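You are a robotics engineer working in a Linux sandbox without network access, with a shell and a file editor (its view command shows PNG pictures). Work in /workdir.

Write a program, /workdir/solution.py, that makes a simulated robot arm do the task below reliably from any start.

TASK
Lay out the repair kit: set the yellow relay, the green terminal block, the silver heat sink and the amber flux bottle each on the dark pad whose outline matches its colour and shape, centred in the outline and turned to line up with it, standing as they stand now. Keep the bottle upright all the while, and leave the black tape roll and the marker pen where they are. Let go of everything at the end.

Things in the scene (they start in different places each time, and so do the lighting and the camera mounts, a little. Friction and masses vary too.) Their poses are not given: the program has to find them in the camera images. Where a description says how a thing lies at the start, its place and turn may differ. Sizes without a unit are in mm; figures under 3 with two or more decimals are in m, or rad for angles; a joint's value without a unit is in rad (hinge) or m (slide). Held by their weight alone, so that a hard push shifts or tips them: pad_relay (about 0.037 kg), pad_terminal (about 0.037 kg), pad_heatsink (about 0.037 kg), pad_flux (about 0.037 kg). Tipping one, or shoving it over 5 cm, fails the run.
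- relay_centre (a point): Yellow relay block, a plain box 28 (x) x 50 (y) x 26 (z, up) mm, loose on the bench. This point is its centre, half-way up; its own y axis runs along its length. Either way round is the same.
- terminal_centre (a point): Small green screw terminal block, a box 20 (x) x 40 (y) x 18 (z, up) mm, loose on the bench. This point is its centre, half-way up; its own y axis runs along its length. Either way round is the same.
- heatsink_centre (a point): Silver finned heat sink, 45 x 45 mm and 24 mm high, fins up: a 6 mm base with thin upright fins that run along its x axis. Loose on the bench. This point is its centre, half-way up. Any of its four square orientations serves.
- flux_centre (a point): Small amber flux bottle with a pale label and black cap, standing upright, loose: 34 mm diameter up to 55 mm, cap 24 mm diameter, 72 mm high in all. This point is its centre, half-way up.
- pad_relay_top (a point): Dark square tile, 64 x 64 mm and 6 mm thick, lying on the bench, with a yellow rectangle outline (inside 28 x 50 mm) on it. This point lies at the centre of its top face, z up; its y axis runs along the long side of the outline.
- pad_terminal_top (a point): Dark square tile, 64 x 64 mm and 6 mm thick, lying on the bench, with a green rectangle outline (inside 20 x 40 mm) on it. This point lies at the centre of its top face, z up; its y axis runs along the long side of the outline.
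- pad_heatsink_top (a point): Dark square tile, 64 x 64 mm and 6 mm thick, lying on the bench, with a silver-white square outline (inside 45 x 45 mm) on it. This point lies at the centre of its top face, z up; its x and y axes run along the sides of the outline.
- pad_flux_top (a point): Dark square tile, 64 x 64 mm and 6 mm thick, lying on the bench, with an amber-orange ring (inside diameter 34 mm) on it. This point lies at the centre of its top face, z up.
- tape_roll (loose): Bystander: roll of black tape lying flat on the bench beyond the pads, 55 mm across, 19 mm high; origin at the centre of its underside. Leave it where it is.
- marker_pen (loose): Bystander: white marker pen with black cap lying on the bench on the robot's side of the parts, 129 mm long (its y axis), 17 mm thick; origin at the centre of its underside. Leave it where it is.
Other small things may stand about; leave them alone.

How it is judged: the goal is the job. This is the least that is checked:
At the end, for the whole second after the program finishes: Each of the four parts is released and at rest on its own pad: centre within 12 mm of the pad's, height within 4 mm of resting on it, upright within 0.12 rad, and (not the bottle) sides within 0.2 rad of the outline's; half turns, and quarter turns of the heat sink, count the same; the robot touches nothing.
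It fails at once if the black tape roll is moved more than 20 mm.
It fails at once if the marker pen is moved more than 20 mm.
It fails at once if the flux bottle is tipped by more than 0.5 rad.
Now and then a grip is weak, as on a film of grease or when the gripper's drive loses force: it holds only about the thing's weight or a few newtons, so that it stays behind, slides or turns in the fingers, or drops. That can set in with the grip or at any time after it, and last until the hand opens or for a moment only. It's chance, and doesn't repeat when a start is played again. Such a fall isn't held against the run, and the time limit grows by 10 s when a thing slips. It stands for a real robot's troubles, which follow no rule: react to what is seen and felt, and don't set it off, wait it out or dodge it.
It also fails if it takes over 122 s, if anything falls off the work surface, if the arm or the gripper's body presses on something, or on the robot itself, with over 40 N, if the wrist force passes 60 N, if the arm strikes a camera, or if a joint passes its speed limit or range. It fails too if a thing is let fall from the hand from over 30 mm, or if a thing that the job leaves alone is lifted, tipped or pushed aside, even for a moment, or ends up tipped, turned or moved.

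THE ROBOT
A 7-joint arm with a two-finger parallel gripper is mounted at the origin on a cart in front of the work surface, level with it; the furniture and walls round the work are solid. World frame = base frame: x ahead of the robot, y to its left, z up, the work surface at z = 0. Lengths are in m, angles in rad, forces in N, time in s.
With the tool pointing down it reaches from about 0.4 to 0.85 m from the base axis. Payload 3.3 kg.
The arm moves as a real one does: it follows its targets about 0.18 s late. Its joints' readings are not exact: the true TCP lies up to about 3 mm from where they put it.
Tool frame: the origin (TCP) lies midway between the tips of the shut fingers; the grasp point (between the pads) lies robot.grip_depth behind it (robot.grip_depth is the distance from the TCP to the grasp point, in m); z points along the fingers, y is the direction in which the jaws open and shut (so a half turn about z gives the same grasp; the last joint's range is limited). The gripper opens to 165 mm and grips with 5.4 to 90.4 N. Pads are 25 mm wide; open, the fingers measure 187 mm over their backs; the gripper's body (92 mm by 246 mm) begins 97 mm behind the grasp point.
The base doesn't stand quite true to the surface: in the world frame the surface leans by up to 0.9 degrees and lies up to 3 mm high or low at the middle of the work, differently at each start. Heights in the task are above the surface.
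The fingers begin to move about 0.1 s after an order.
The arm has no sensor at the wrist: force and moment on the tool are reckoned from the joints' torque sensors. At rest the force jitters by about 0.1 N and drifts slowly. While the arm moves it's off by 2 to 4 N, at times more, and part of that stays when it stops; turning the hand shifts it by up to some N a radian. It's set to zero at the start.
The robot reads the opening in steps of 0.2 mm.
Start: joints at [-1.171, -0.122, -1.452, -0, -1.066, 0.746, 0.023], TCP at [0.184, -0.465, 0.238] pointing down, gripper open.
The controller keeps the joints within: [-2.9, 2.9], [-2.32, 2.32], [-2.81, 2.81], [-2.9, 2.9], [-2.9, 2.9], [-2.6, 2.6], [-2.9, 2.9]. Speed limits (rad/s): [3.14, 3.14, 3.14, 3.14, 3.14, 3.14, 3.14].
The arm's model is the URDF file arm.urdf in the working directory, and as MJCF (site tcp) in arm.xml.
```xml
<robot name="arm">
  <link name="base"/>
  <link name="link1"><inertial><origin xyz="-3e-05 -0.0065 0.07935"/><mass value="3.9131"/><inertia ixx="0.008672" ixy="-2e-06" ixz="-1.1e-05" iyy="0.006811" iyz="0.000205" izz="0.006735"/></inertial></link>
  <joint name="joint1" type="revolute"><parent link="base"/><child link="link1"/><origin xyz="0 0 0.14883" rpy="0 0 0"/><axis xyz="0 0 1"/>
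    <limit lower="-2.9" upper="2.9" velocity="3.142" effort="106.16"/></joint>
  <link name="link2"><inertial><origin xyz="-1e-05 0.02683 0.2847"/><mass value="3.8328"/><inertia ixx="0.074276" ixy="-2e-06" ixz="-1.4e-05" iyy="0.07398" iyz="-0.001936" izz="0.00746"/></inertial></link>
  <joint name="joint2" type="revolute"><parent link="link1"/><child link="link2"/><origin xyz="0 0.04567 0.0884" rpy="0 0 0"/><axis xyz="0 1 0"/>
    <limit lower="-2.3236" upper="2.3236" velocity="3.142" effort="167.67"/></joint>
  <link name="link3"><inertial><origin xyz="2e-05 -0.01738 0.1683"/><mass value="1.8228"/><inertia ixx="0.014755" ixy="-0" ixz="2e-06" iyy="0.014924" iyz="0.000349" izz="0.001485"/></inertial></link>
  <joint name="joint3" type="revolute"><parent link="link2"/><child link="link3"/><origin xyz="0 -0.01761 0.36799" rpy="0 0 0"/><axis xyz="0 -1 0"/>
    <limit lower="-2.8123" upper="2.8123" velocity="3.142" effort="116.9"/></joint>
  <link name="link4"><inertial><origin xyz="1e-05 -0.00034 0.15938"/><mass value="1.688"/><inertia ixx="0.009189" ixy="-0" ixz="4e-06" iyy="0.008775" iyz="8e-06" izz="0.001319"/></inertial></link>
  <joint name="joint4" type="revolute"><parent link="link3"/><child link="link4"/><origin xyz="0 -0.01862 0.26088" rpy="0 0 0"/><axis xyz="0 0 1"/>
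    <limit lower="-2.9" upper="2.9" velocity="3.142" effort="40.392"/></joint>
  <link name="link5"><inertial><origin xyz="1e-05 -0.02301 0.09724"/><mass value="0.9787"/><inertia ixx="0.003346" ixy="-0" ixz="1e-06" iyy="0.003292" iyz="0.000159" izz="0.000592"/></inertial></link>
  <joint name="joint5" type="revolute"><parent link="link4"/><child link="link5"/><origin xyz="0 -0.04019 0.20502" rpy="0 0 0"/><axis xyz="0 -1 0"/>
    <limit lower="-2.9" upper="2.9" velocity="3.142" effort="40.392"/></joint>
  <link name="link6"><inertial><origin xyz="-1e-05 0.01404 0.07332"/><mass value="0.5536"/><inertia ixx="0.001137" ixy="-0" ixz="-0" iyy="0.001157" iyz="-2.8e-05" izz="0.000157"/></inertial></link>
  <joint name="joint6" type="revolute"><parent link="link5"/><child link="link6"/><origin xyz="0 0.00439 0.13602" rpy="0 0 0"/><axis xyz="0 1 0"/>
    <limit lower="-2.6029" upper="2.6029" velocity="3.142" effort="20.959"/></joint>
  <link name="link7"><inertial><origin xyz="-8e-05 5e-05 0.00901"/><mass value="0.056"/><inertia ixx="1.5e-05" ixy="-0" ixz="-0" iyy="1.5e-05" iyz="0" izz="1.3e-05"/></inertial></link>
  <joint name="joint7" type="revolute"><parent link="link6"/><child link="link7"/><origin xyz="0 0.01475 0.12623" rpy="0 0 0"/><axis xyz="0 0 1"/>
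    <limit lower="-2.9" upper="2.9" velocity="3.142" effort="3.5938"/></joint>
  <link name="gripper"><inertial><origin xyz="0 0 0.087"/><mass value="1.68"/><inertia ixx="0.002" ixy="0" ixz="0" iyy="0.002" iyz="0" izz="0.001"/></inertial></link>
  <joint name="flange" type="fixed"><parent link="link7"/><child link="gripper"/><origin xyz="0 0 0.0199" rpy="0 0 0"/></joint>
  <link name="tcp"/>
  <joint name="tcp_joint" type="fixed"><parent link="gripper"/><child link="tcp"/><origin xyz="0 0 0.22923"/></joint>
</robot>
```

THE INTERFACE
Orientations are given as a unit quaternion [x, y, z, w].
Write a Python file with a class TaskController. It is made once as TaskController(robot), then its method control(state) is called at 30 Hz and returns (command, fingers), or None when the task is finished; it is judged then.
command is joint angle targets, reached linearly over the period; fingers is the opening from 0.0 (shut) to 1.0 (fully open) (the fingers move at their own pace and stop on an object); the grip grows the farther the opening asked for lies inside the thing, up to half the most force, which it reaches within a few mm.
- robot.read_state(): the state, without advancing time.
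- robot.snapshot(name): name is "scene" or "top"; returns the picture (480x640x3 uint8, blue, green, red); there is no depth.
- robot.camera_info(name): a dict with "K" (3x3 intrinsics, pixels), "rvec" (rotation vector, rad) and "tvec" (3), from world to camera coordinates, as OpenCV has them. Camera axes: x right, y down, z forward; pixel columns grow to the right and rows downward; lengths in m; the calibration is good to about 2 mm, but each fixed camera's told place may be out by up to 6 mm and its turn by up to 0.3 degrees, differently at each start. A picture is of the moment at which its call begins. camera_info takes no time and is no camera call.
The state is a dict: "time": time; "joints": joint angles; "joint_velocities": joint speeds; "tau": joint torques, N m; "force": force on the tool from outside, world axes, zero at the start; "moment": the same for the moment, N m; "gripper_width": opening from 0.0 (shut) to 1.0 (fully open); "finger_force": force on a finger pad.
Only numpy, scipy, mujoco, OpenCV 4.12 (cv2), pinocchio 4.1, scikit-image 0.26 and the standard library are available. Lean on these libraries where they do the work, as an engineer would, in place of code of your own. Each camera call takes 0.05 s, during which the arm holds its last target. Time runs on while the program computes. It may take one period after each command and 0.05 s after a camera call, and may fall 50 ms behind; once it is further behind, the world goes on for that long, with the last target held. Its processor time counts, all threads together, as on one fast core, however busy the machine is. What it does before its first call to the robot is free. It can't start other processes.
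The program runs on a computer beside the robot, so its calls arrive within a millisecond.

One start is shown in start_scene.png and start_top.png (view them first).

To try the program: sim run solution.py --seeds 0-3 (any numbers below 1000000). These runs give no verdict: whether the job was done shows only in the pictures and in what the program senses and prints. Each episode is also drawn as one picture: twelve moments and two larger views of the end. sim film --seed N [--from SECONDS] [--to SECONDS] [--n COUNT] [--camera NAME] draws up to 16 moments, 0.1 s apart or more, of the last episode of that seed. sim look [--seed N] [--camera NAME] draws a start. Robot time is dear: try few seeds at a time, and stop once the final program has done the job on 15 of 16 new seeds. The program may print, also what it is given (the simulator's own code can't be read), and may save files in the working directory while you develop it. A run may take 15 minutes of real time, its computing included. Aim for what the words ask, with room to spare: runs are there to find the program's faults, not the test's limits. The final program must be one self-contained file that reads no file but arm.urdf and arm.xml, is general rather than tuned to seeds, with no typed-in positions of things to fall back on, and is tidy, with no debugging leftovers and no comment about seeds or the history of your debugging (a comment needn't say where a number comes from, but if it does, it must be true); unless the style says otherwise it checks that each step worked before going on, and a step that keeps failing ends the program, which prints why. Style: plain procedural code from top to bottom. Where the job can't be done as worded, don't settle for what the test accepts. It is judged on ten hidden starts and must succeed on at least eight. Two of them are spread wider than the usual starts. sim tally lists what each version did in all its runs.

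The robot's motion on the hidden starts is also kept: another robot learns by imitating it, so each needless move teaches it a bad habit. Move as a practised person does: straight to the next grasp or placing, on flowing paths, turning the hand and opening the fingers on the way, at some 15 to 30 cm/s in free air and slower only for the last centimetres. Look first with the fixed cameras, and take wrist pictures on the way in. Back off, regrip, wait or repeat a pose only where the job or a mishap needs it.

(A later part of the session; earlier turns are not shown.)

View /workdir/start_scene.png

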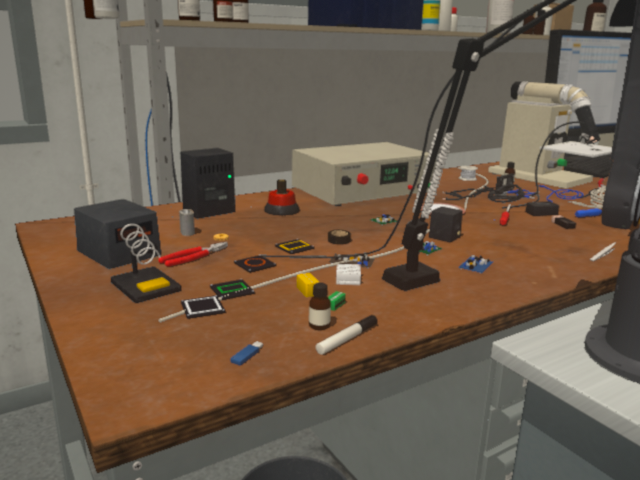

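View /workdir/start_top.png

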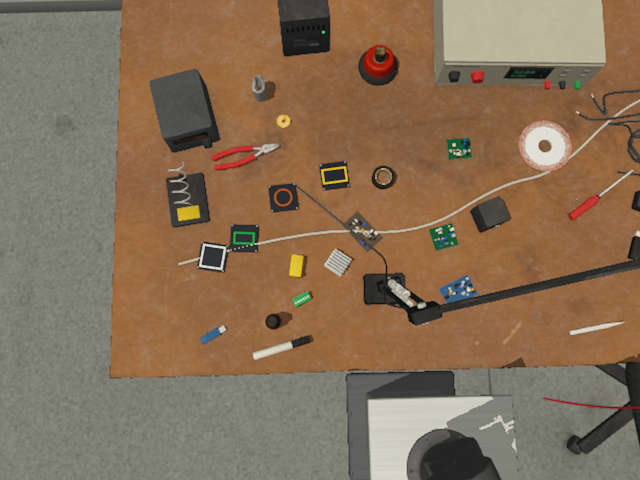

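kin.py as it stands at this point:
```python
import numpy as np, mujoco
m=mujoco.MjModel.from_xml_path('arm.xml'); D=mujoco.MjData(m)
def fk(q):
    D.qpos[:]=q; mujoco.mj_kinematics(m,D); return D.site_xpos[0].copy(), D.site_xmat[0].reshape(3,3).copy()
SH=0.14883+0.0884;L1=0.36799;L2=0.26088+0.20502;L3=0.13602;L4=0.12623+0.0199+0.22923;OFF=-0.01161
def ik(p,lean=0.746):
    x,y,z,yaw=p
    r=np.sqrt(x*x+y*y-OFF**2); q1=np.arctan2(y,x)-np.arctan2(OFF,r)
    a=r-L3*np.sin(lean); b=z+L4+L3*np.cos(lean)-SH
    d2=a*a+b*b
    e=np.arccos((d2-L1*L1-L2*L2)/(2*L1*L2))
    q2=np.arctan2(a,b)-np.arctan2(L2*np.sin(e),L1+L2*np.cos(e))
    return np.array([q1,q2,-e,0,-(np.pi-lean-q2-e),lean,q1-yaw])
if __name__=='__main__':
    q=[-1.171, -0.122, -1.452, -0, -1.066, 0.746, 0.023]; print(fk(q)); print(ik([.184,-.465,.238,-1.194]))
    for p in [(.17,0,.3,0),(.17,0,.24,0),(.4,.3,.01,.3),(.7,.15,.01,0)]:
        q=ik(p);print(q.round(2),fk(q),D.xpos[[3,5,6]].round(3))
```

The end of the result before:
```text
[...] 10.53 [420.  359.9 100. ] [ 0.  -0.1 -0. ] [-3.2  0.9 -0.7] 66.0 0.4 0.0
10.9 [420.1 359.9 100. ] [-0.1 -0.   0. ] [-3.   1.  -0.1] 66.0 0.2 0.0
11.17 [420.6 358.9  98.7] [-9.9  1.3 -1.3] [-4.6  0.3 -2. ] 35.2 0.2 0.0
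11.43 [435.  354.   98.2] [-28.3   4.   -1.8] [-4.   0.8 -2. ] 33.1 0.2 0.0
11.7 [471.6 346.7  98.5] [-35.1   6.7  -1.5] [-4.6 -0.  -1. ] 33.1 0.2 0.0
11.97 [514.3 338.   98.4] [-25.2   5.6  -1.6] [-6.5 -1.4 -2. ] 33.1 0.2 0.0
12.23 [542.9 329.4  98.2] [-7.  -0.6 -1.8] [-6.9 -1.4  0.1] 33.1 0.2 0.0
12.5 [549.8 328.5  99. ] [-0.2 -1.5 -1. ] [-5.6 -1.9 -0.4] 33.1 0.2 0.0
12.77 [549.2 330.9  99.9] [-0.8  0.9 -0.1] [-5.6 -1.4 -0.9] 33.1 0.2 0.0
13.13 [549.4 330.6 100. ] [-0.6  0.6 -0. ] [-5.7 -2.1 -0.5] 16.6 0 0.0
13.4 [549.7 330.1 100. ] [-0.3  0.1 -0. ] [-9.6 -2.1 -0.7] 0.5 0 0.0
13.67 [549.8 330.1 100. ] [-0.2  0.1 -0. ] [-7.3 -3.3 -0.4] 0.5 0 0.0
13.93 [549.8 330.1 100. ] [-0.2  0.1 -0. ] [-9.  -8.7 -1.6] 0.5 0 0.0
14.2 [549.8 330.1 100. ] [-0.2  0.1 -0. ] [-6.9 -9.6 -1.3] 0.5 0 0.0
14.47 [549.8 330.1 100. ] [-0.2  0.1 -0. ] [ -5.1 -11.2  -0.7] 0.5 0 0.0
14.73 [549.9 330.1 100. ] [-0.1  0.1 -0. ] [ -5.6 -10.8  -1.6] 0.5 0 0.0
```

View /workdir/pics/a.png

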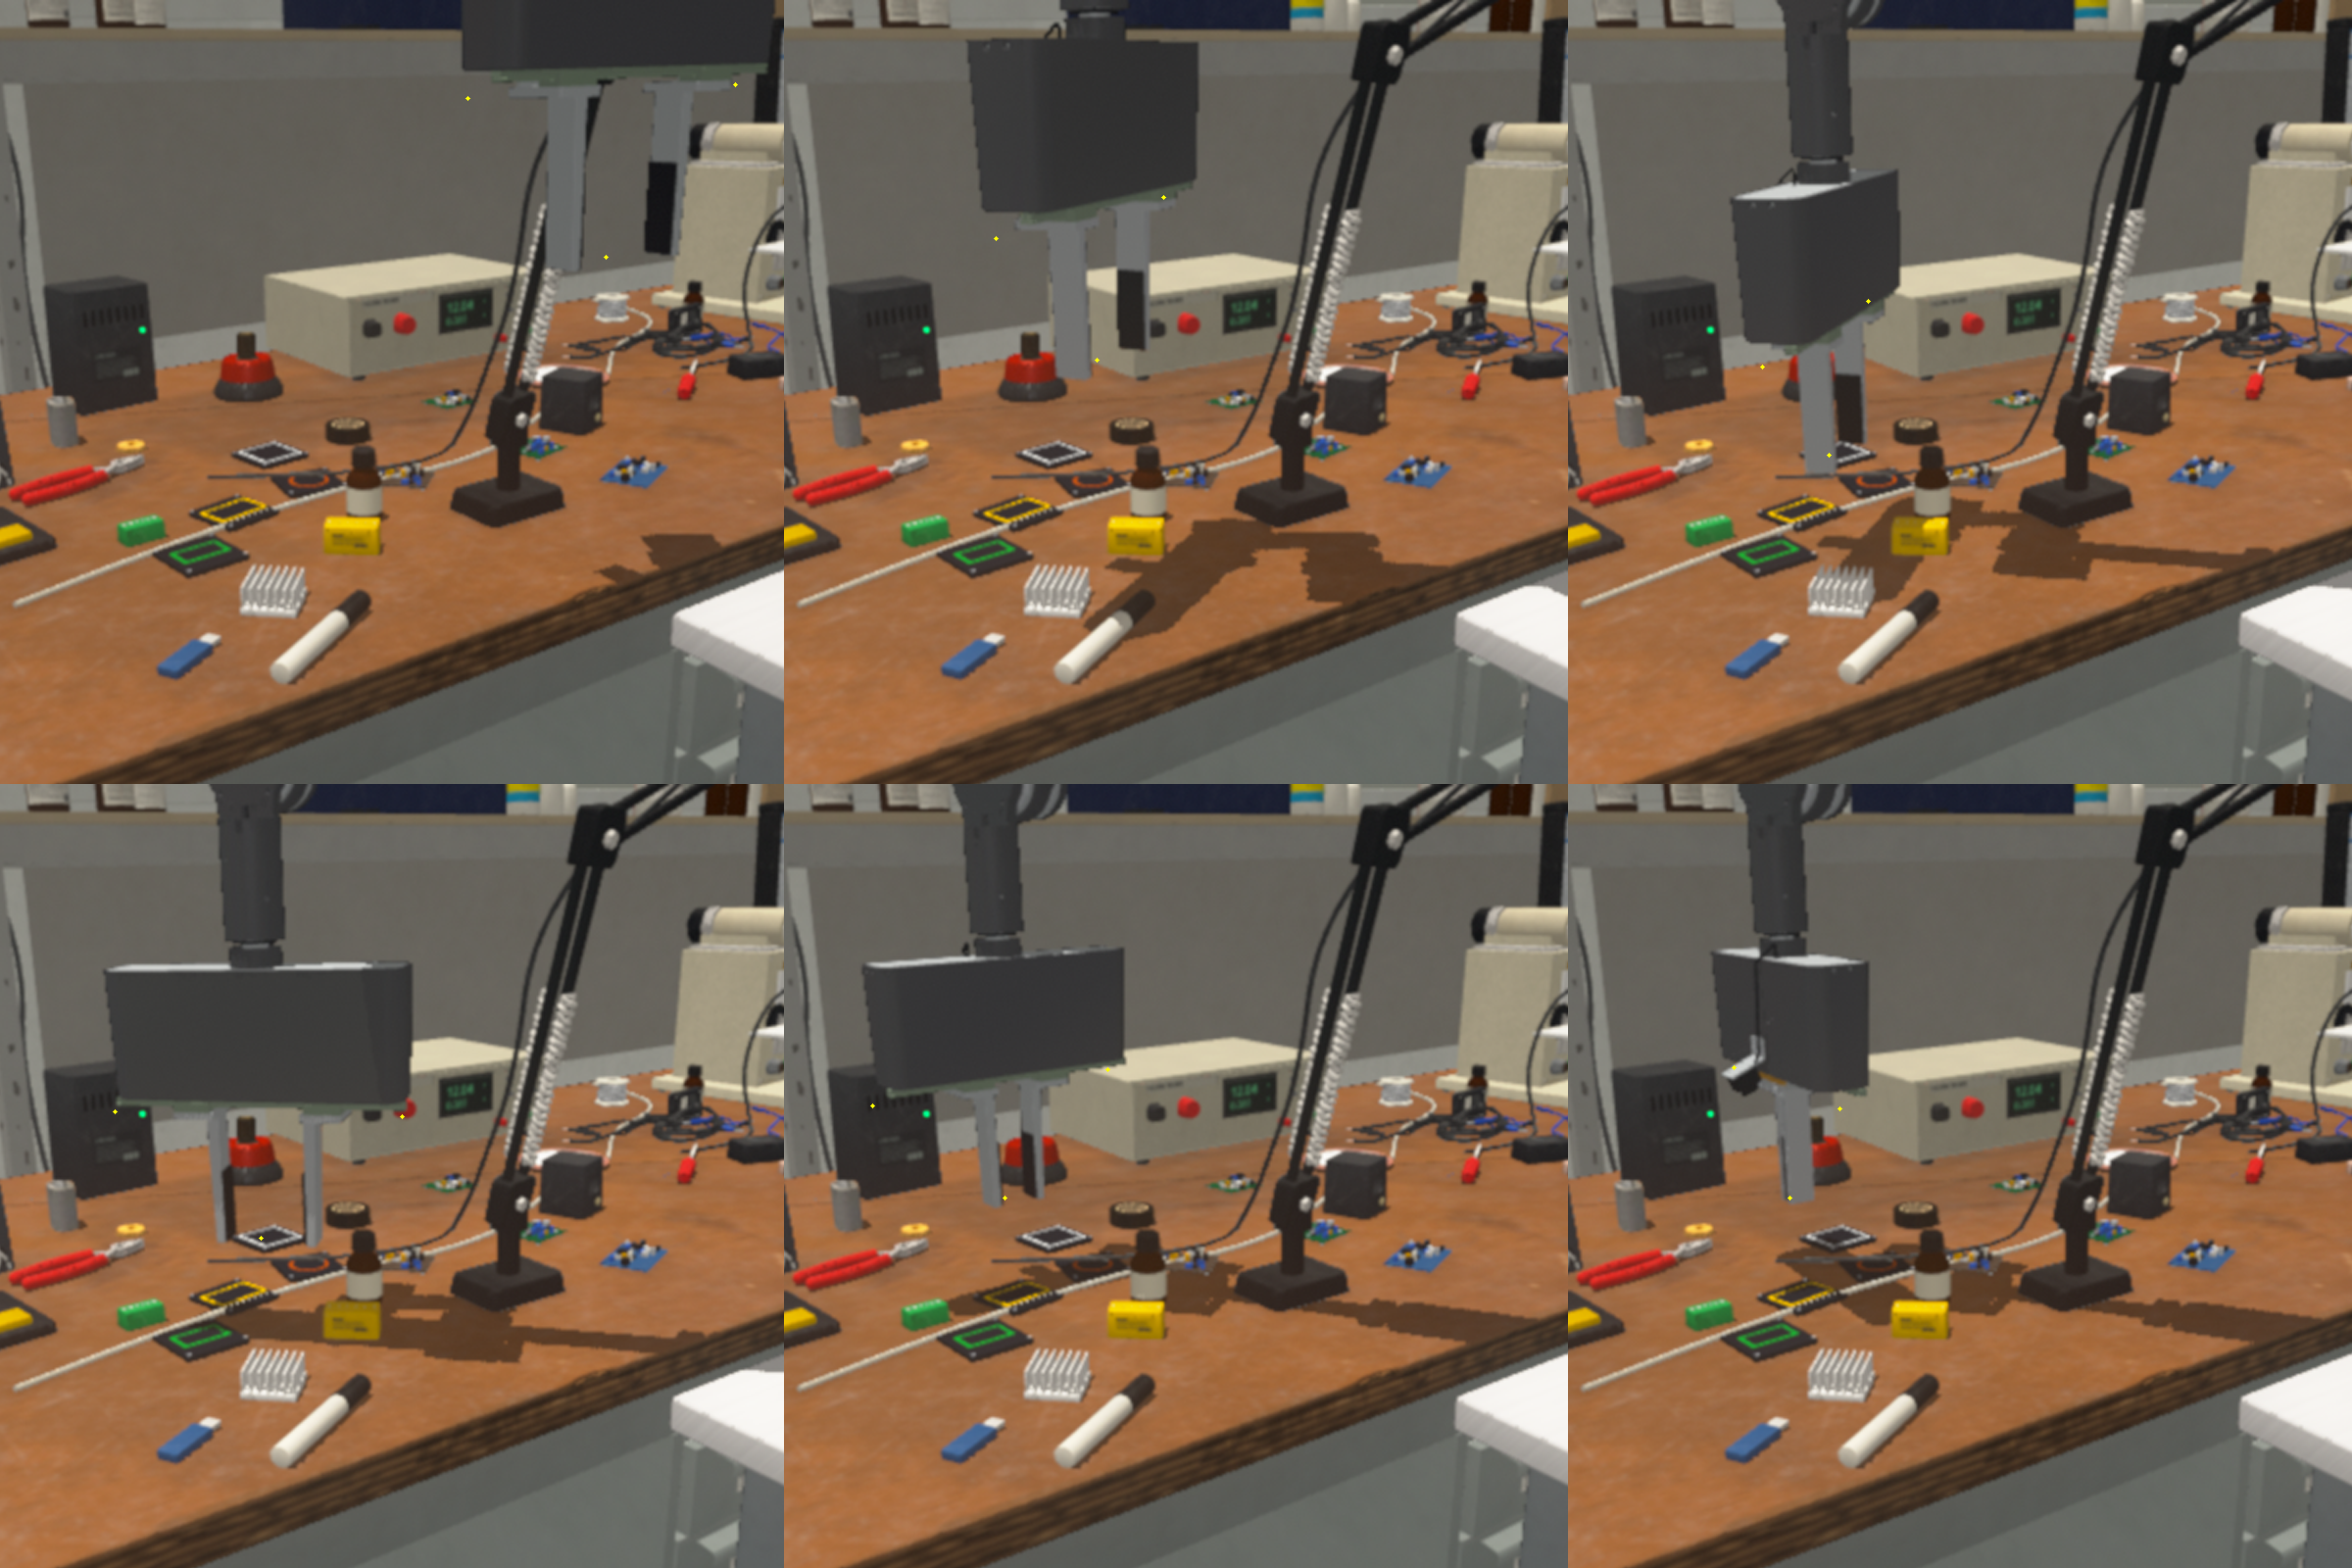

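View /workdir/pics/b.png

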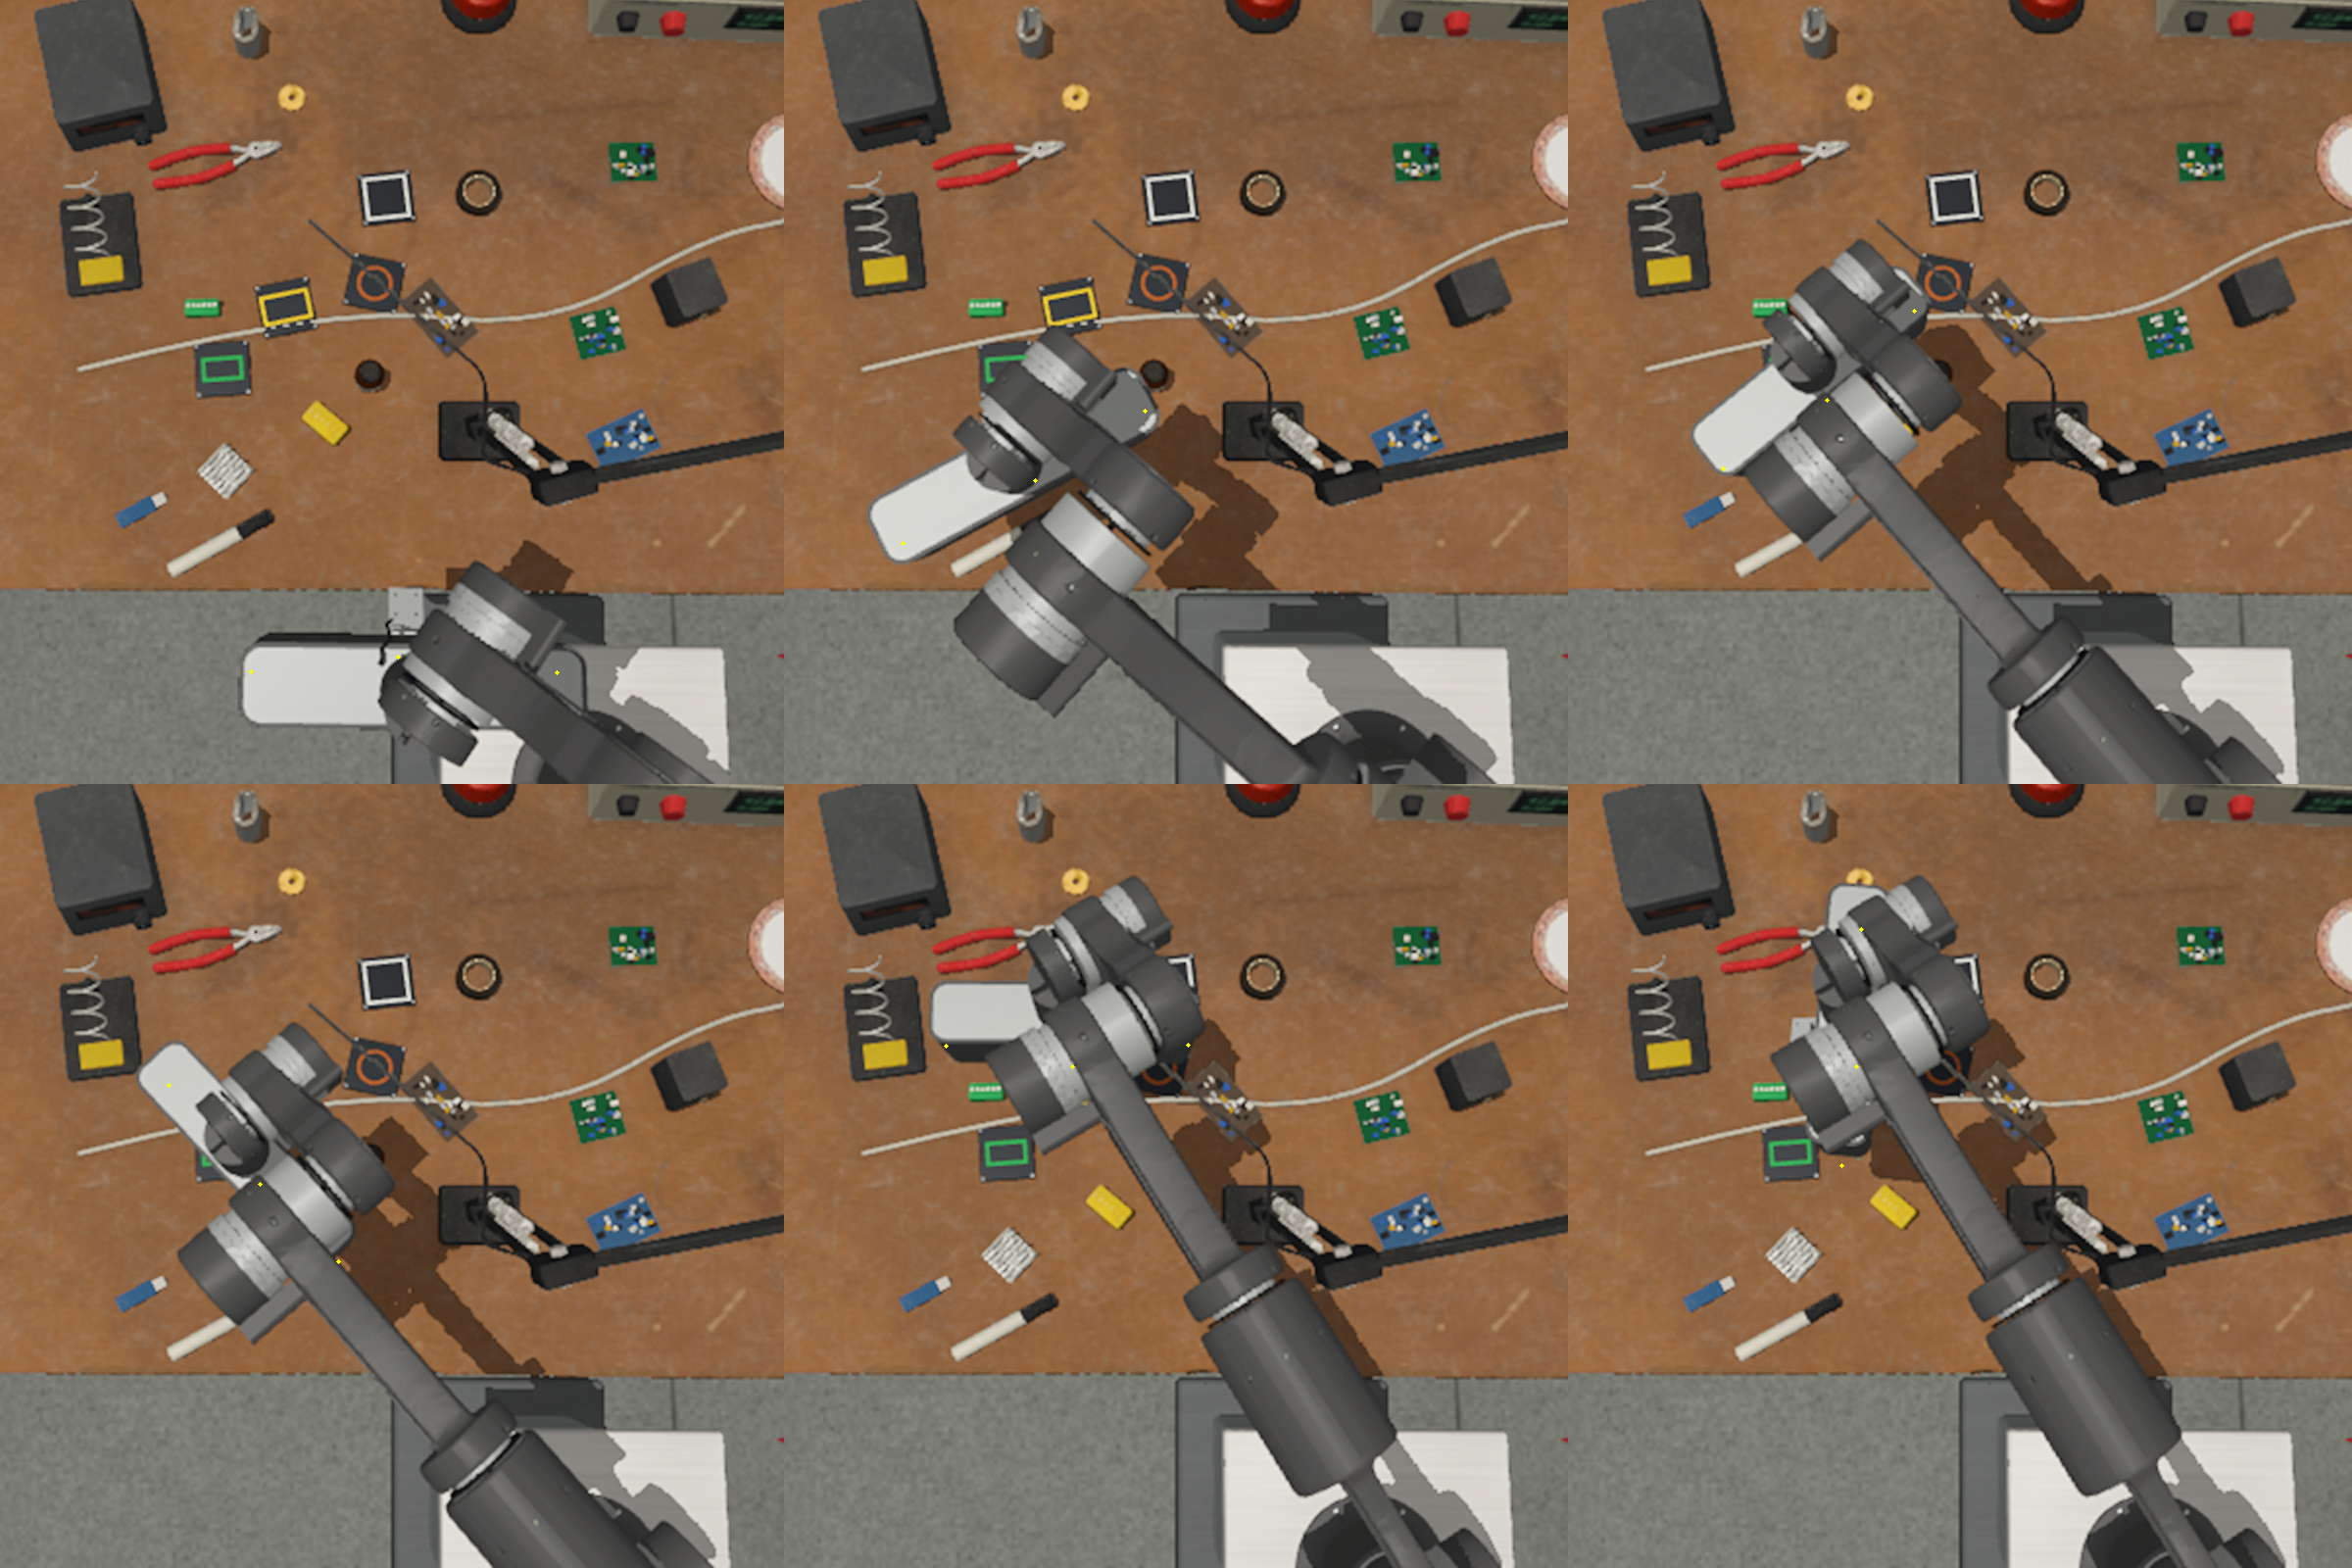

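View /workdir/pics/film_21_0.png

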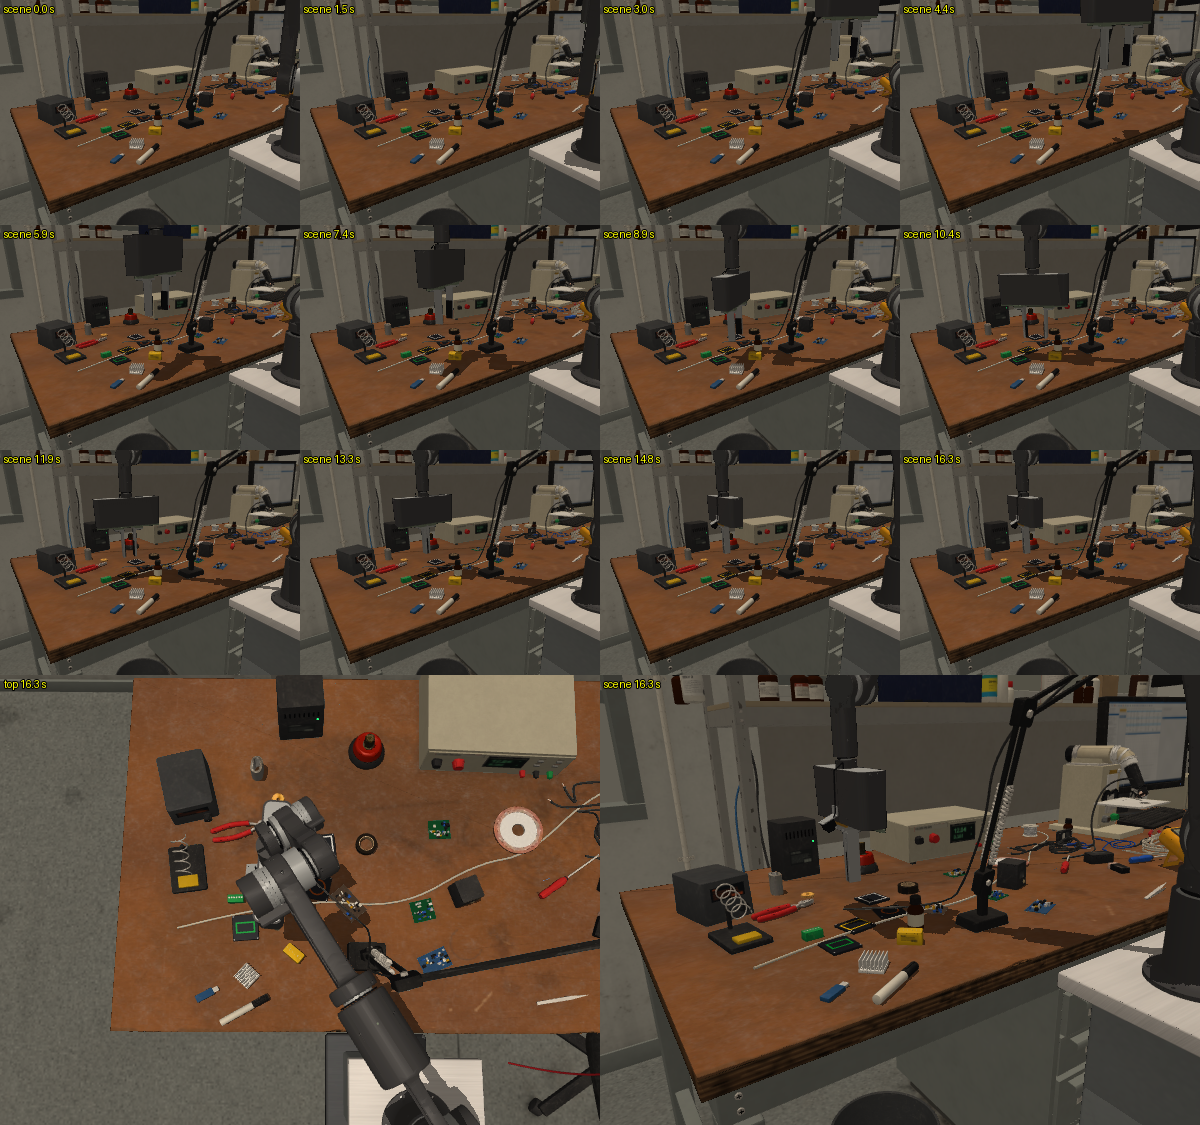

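```bash
cd /workdir; python3 -c "
import pickle,cv2,numpy as np
log,pics=pickle.load(open('data/ex.pk','rb'))
z=lambda im,x,y,w,h,f: cv2.resize(im[y:y+h,x:x+w],None,fx=f,fy=f,interpolation=cv2.INTER_CUBIC)
a=np.hstack([z(pics[8][1],190,80,180,170,5),z(pics[12][1],180,70,180,170,5)])
b=np.hstack([z(pics[5][1],180,230,180,170,5),z(pics[0][1],190,210,180,170,5)])
cv2.imwrite('pics/a.png',np.vstack([a,b]))
"
```

View /workdir/pics/a.png

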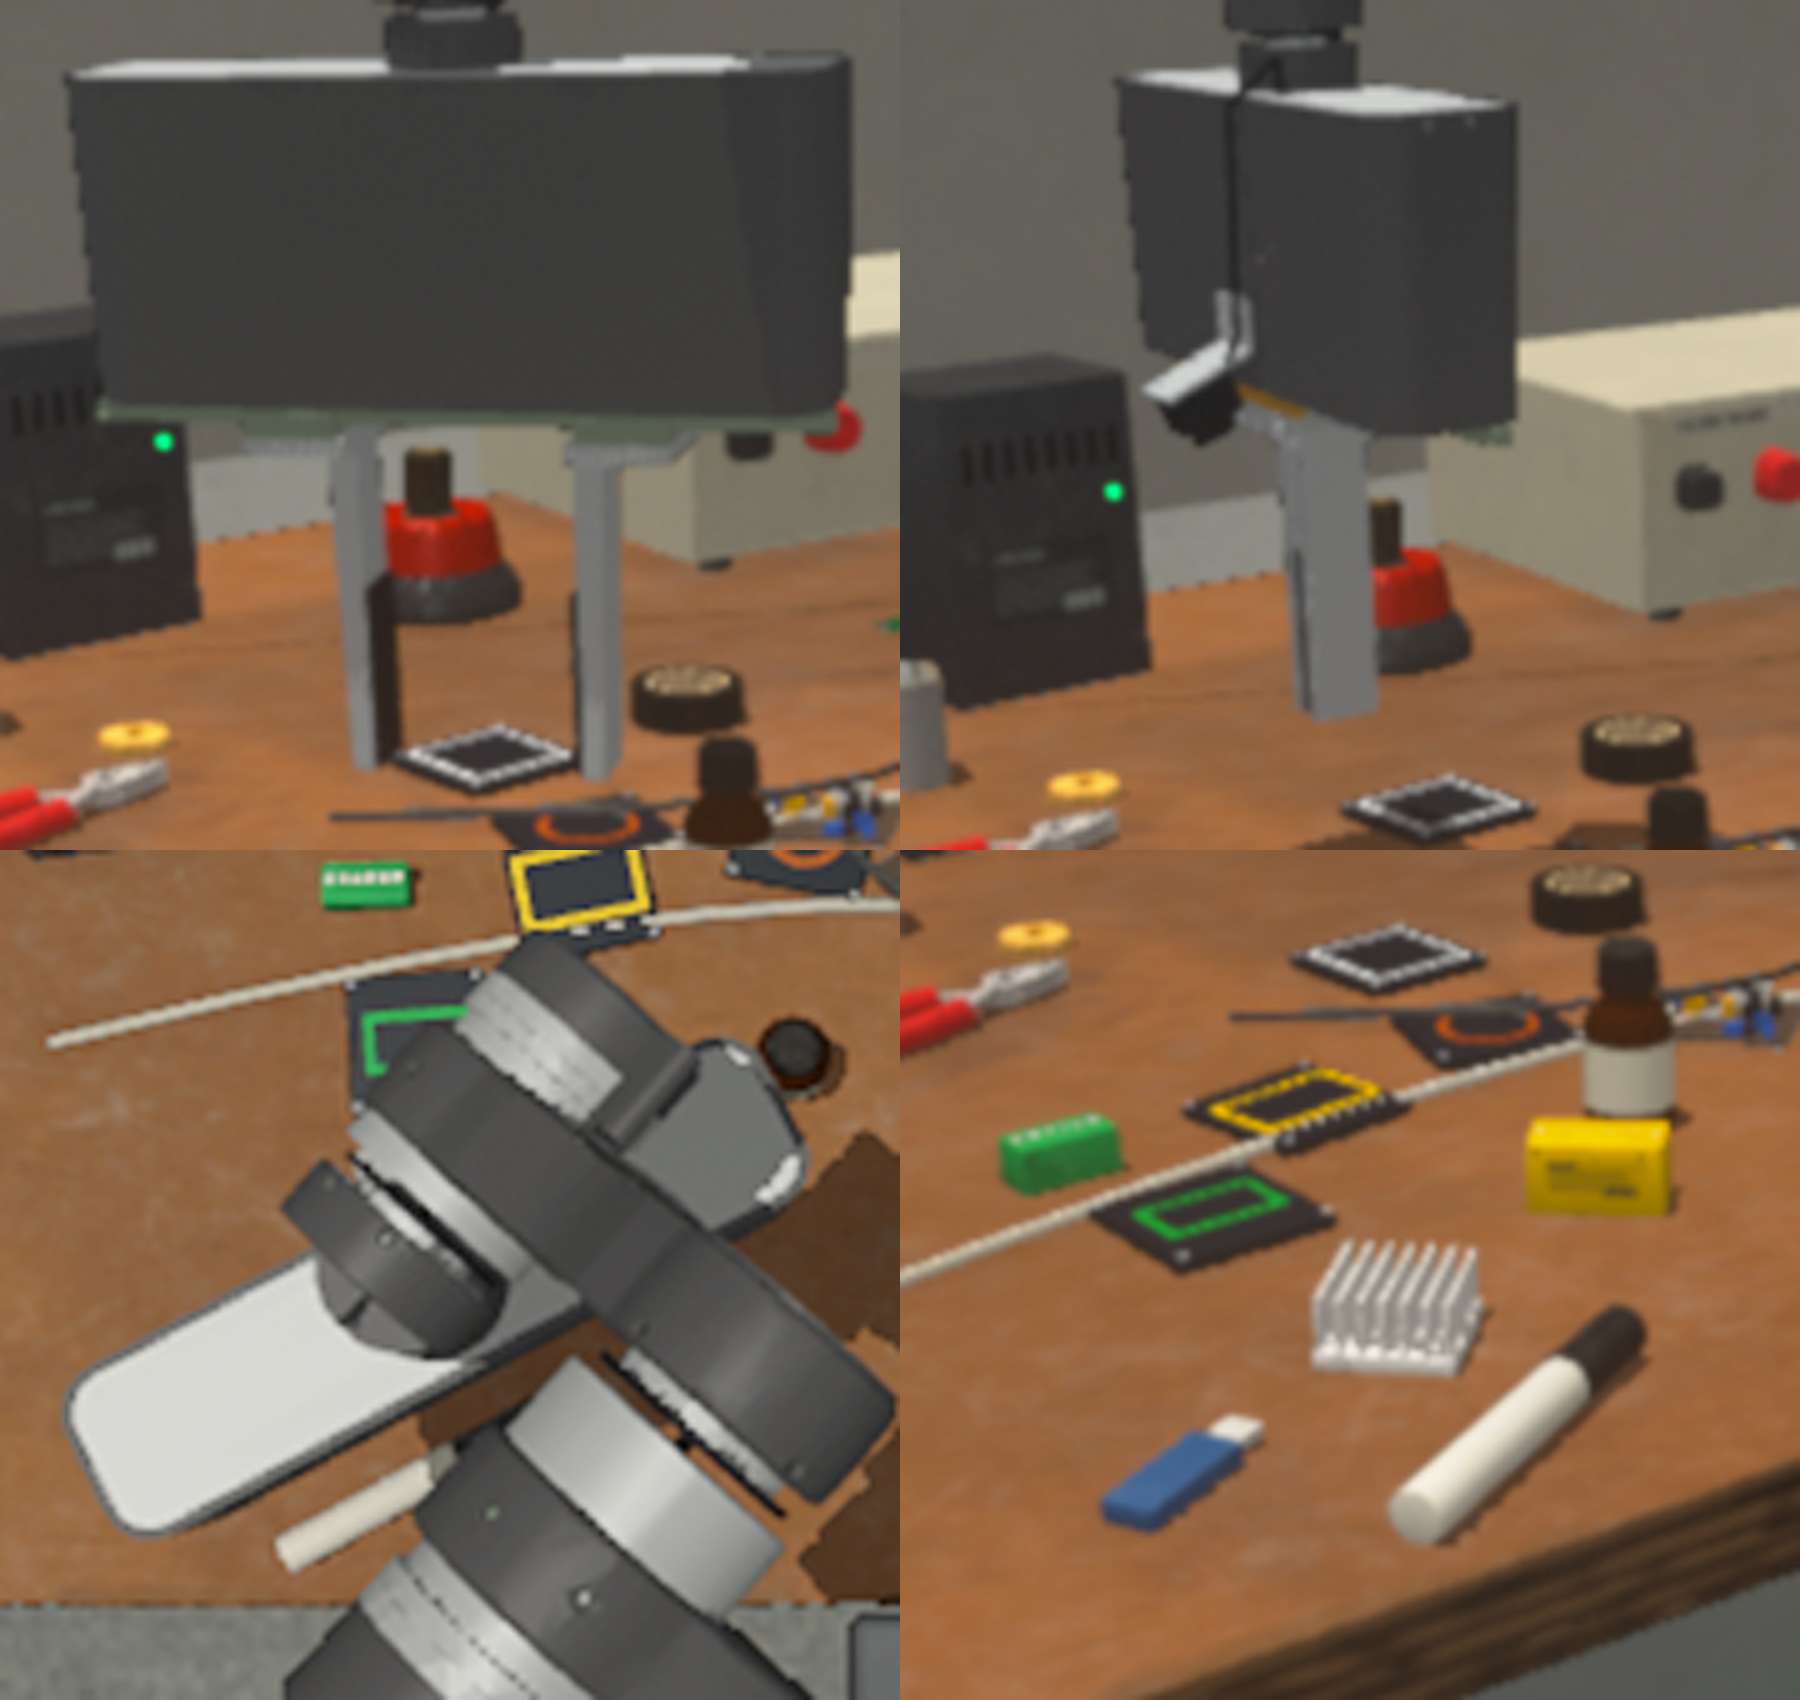

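```bash
cd /workdir; cat > fithand.py <<'E'
import pickle,cv2,numpy as np,sys
from scipy.optimize import least_squares
from scipy.ndimage import map_coordinates
from kin import *
log,pics=pickle.load(open('data/ex.pk','rb'))
def proj(ci,e,P):
    R=cv2.Rodrigues(ci['rvec'])[0]; c=P@R.T+ci['tvec']; c=(c+e[3:])@cv2.Rodrigues(e[:3])[0].T
    c=c@ci['K'].T; return c[:,:2]/c[:,2:]
def body(g):
    hx,hy,r,zt,zb,ox,oy=g
    a=(np.arange(4)[:,None]+np.linspace(0,1,4))*np.pi/2
    sx=np.array([1,-1,-1,1])[:,None];sy=np.array([1,1,-1,-1])[:,None]
    xy=np.stack([ox+sx*(hx-r)+r*np.cos(a),oy+sy*(hy-r)+r*np.sin(a)],-1).reshape(-1,2)
    return np.r_[np.c_[xy,np.full(16,-zt)],np.c_[xy,np.full(16,-zb)]]
def finger(w,s):
    return np.array([(x,s*y,z) for z in(-.03,0) for x in(-.0125,.0125) for y in (w/2,w/2+.011)])
x=np.r_[.037,.123,.018,.217,.12,0,0,np.zeros(12)]
for it in range(6):
    obs=[];vis=[]
    for c,im,ci,st in pics[4:]:
        p,R=fk(st['joints']); k=7 if c=='top' else 13; e=x[k:k+6]; v=cv2.resize(im,None,fx=4,fy=4,interpolation=cv2.INTER_CUBIC)
        f=im.astype(np.float32)
        for kind in ('body',) if c=='top' else ('body',1,-1):
            if kind!='body' and p[2]>.11: continue
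            F=(f[...,2]-f[...,0])/2 if c=='top' or kind!='body' else f.mean(2)
            B=body(x[:7]) if kind=='body' else finger(st['gripper_width']*.165,kind)
            uv=proj(ci,e,p+B@R.T); h=cv2.convexHull(uv.astype(np.float32),returnPoints=False)[:,0]
            I=[]
            for i,j in zip(h,np.roll(h,-1)):
                if c=='scene' and max(i,j)<len(B)//2: continue
                L=np.linalg.norm(uv[j]-uv[i]); n=np.array([uv[j,1]-uv[i,1],uv[i,0]-uv[j,0]])/L
                for t in np.arange(1.5,L,3)/L: I.append((i,j,t,*n))
            I=np.array(I); i,j,t,n=I[:,0].astype(int),I[:,1].astype(int),I[:,2:3],I[:,3:]
            u=uv[i]*(1-t)+uv[j]*t
            s=np.arange(-1,1.001,.02)*[8,6,3,2,2,2][it]
            smp=lambda d:(lambda q:map_coordinates(F,[q[...,1],q[...,0]],order=3))(u[:,None]+n[:,None]*(s+d)[None,:,None])
            G=smp(.7)-smp(-.7); b=G.argmax(1); ok=(G.max(1)>10)&(b>0)&(b<len(s)-1)
            mu=u+n*s[b,None]
            obs.append((ci,k,p,R,kind,B,i[ok],j[ok],t[ok],n[ok],mu[ok]))
            for a in u: cv2.circle(v,tuple((a*4+2).astype(int)),1,(255,255,0),-1)
            for a in mu[ok]: cv2.circle(v,tuple((a*4+2).astype(int)),1,(0,0,255),-1)
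        cc=(proj(ci,e,(p-R[:,2]*.13)[None])[0]*4).astype(int); vis.append(cv2.getRectSubPix(v,(600,600),tuple(map(float,cc))))
    def res(x,sep=False):
        o=[]
        for ci,k,p,R,kind,B,i,j,t,n,mu in obs:
            if kind=='body':B=body(x[:7])
            uv=proj(ci,x[k:k+6],p+(B[i]*(1-t)+B[j]*t)@R.T); o.append(((uv-mu)*n).sum(1))
        return o if sep else np.concatenate(o+[x[7:]/np.tile([.003]*3+[.004]*3,2)])
    x=least_squares(res,x,loss='cauchy',f_scale=.7,x_scale=.001).x
    print((x*1000).round(1))
for o,r in zip(obs,res(x,True)): print(o[1],o[4],len(r),np.median(r).round(2),np.median(abs(r)).round(2))
cv2.imwrite('pics/a.png',np.vstack([np.hstack(vis[0:8:2]),np.hstack(vis[1:8:2])]))
E
python3 fithand.py
```

View /workdir/pics/a.png

```text
[ 2.900e+01  1.226e+02  1.780e+01  2.090e+02  1.257e+02 -4.000e-01
 -1.000e-01 -1.000e-01  5.000e-01  5.000e+00  9.000e-01 -8.100e+00
 -2.020e+01 -3.300e+00  7.100e+00  6.100e+00 -0.000e+00 -2.100e+00
  1.400e+00]
[ 2.830e+01  1.227e+02  1.590e+01  2.124e+02  1.265e+02  1.000e-01
 -3.000e-01 -3.700e+00  0.000e+00  6.800e+00  1.100e+00 -1.200e+01
 -1.760e+01 -4.600e+00  4.100e+00  4.400e+00  2.700e+00 -3.400e+00
  7.000e+00]
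[ 2.800e+01  1.224e+02  1.540e+01  2.140e+02  1.261e+02  1.000e-01
 -3.000e-01 -6.100e+00  1.000e-01  6.200e+00  1.100e+00 -1.440e+01
 -1.760e+01 -4.500e+00  4.200e+00  4.600e+00  2.800e+00 -3.400e+00
  4.900e+00]
[ 2.800e+01  1.223e+02  1.530e+01  2.156e+02  1.261e+02  1.000e-01
 -3.000e-01 -6.600e+00  1.000e-01  5.900e+00  1.100e+00 -1.480e+01
 -1.640e+01 -3.700e+00  4.500e+00  4.300e+00  2.600e+00 -2.600e+00
  4.500e+00]
[ 2.800e+01  1.224e+02  1.540e+01  2.154e+02  1.260e+02  1.000e-01
 -3.000e-01 -6.000e+00  1.000e-01  6.100e+00  1.100e+00 -1.410e+01
 -1.620e+01 -3.500e+00  4.500e+00  4.200e+00  2.600e+00 -2.500e+00
  4.300e+00]
[ 2.800e+01  1.224e+02  1.530e+01  2.156e+02  1.260e+02  1.000e-01
 -3.000e-01 -5.800e+00  1.000e-01  6.100e+00  1.100e+00 -1.390e+01
 -1.580e+01 -3.500e+00  4.500e+00  4.100e+00  2.600e+00 -2.500e+00
  4.300e+00]
13 body 82 0.12 0.24
7 body 88 0.08 0.2
13 body 67 0.03 0.33
13 1 9 -0.08 0.4
13 -1 14 0.86 0.86
7 body 45 0.0 0.17
13 body 79 -0.16 0.2
13 1 14 0.14 0.32
13 -1 15 0.2 0.2
7 body 49 -0.28 0.48
13 body 64 -0.02 0.13
13 1 13 0.12 0.28
13 -1 8 0.44 0.44
7 body 42 -0.0 0.14
13 body 55 0.16 0.41
13 1 7 -0.08 0.08
13 -1 8 -0.04 0.08
7 body 34 -0.08 0.31
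```

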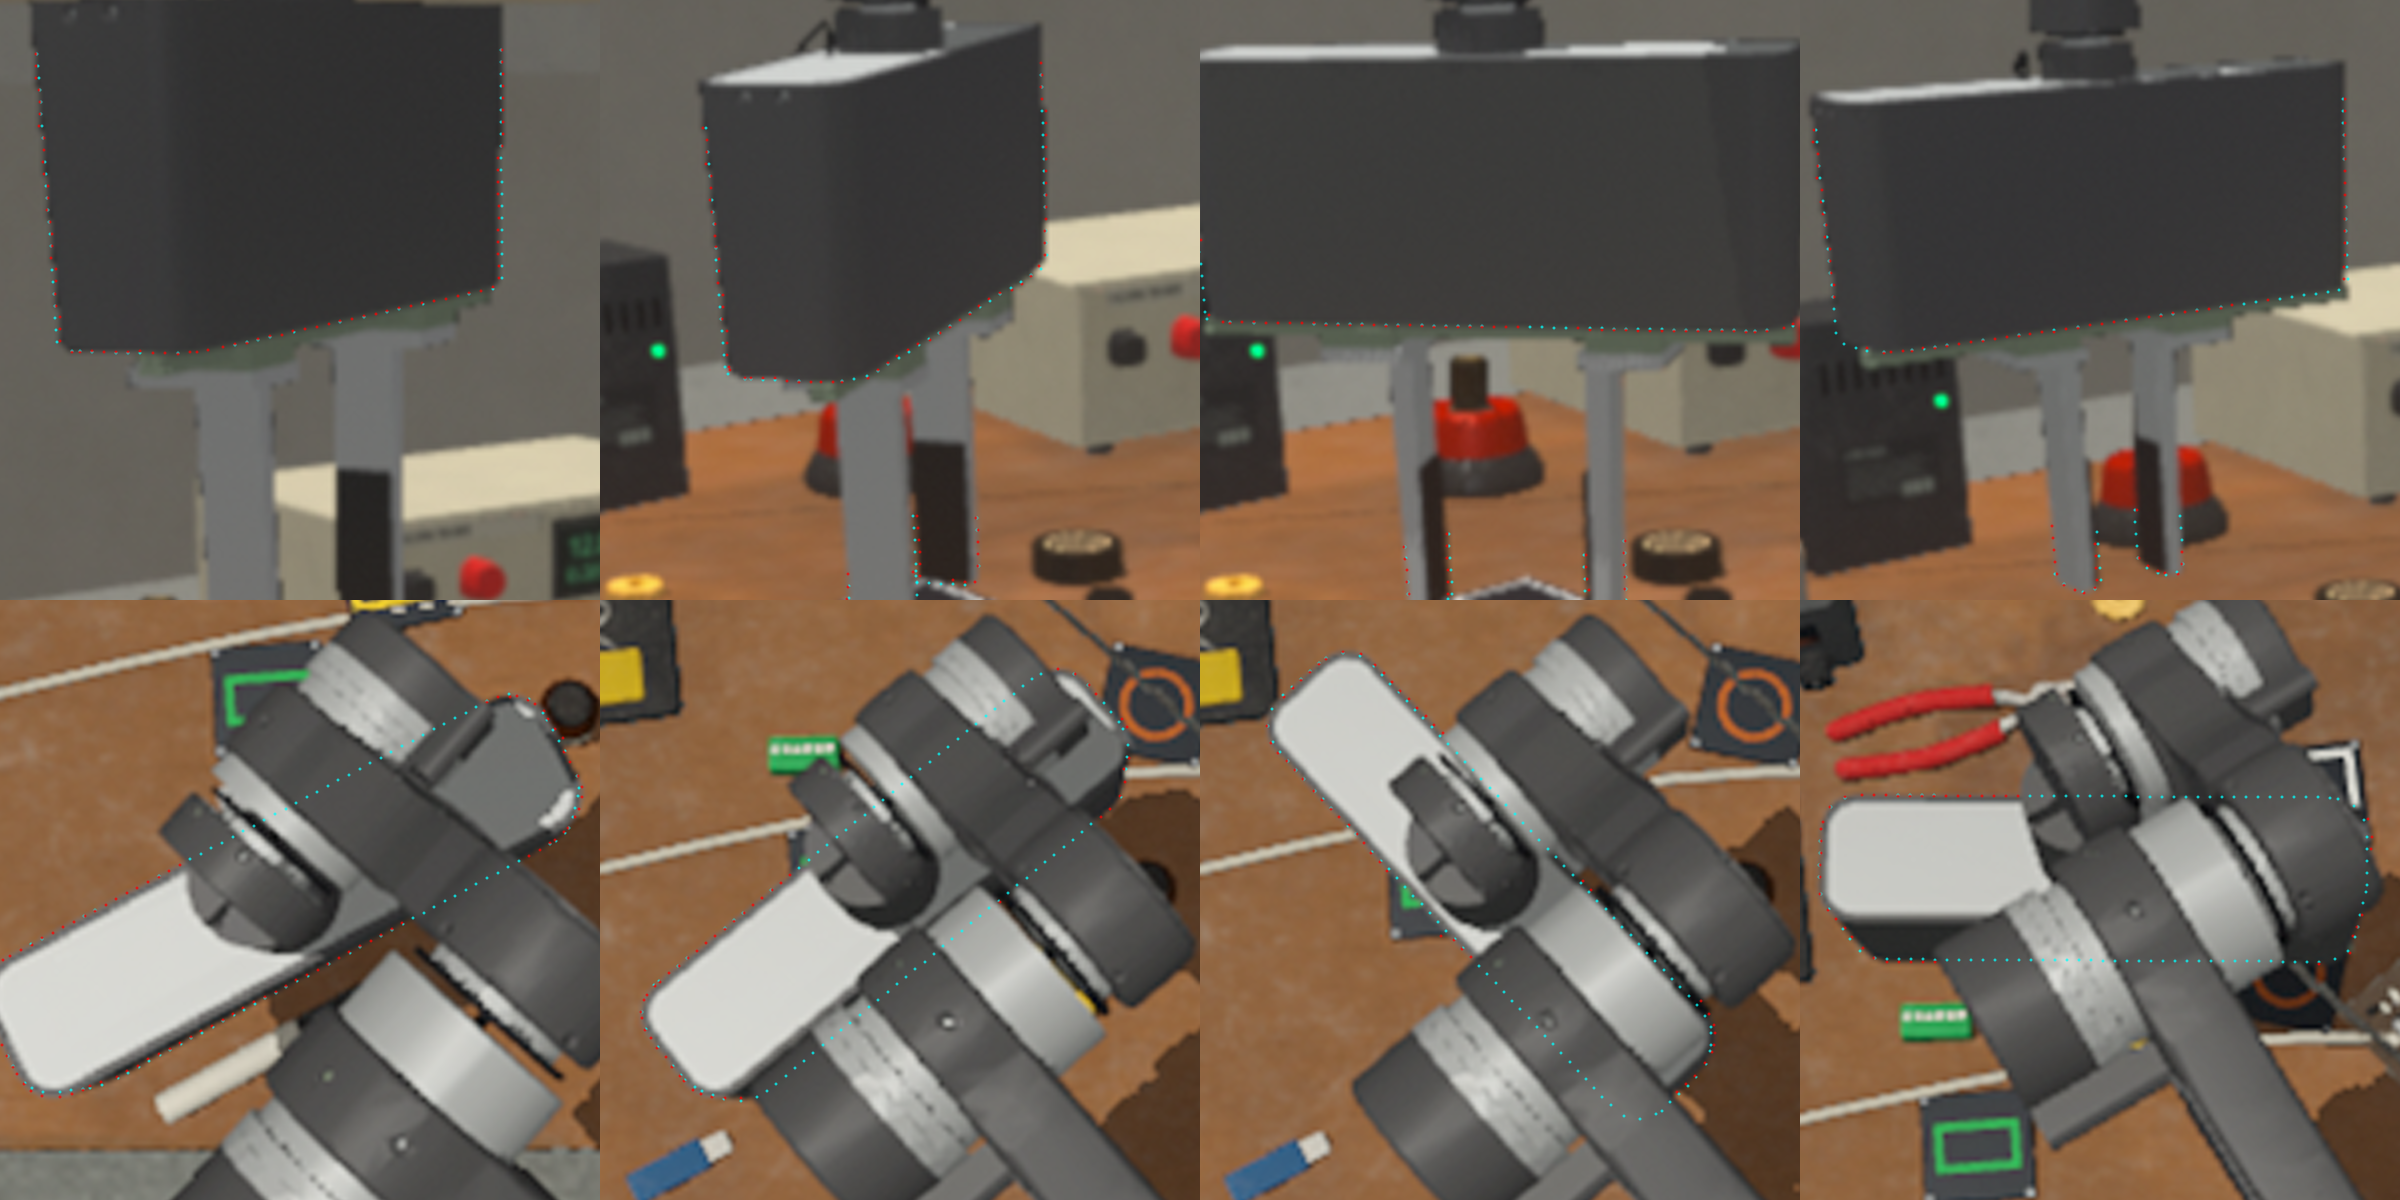

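```bash
cd /workdir; python3 - <<'E'
s=open('fithand.py').read()
s=s.replace("x=np.r_[.037,.123,.018,.217,.12,0,0,np.zeros(12)]","x=np.r_[.028,.1224,.0153,.231,.126,0,0,np.zeros(6),np.array([-3.5,4.5,4.1,2.6,-2.5,4.3])/1000]")
s=s.replace("""                L=np.linalg""","""                E=[(i,j)]+([(j-16,i-16)] if c=='scene' and kind=='body' and min(i,j)>=16 else [])
                for i,j in E:
                  L=np.linalg""").replace("                for t in np.arange(1.5","                  for t in np.arange(1.5")
open('fithand.py','w').write(s)
E
python3 fithand.py | tail -24
```

```text
[ 27.7 122.2  14.6 228.3 125.8   0.3  -0.5  -0.9  -0.4   6.9   1.1  -6.8
  -2.6  -3.3   5.2   4.    2.   -2.2   2.5]
[ 27.7 122.2  14.6 228.2 125.7   0.3  -0.5  -1.   -0.3   6.9   1.1  -6.9
  -2.8  -3.3   5.2   4.    2.   -2.2   2.4]
[ 27.7 122.2  14.6 228.2 125.7   0.3  -0.5  -0.9  -0.4   6.9   1.1  -6.8
  -2.7  -3.3   5.2   4.    2.   -2.2   2.4]
13 body 116 0.0 0.28
7 body 89 -0.04 0.2
13 body 102 0.04 0.3
13 1 9 0.04 0.36
13 -1 15 0.8 0.8
7 body 40 0.12 0.28
13 body 138 -0.04 0.16
13 1 14 0.16 0.28
13 -1 15 0.2 0.24
7 body 46 -0.48 0.52
13 body 110 0.0 0.16
13 1 13 0.16 0.24
13 -1 8 0.44 0.44
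7 body 43 0.12 0.24
13 body 88 0.08 0.26
13 1 7 -0.12 0.12
13 -1 7 0.0 0.08
7 body 36 0.06 0.36
```

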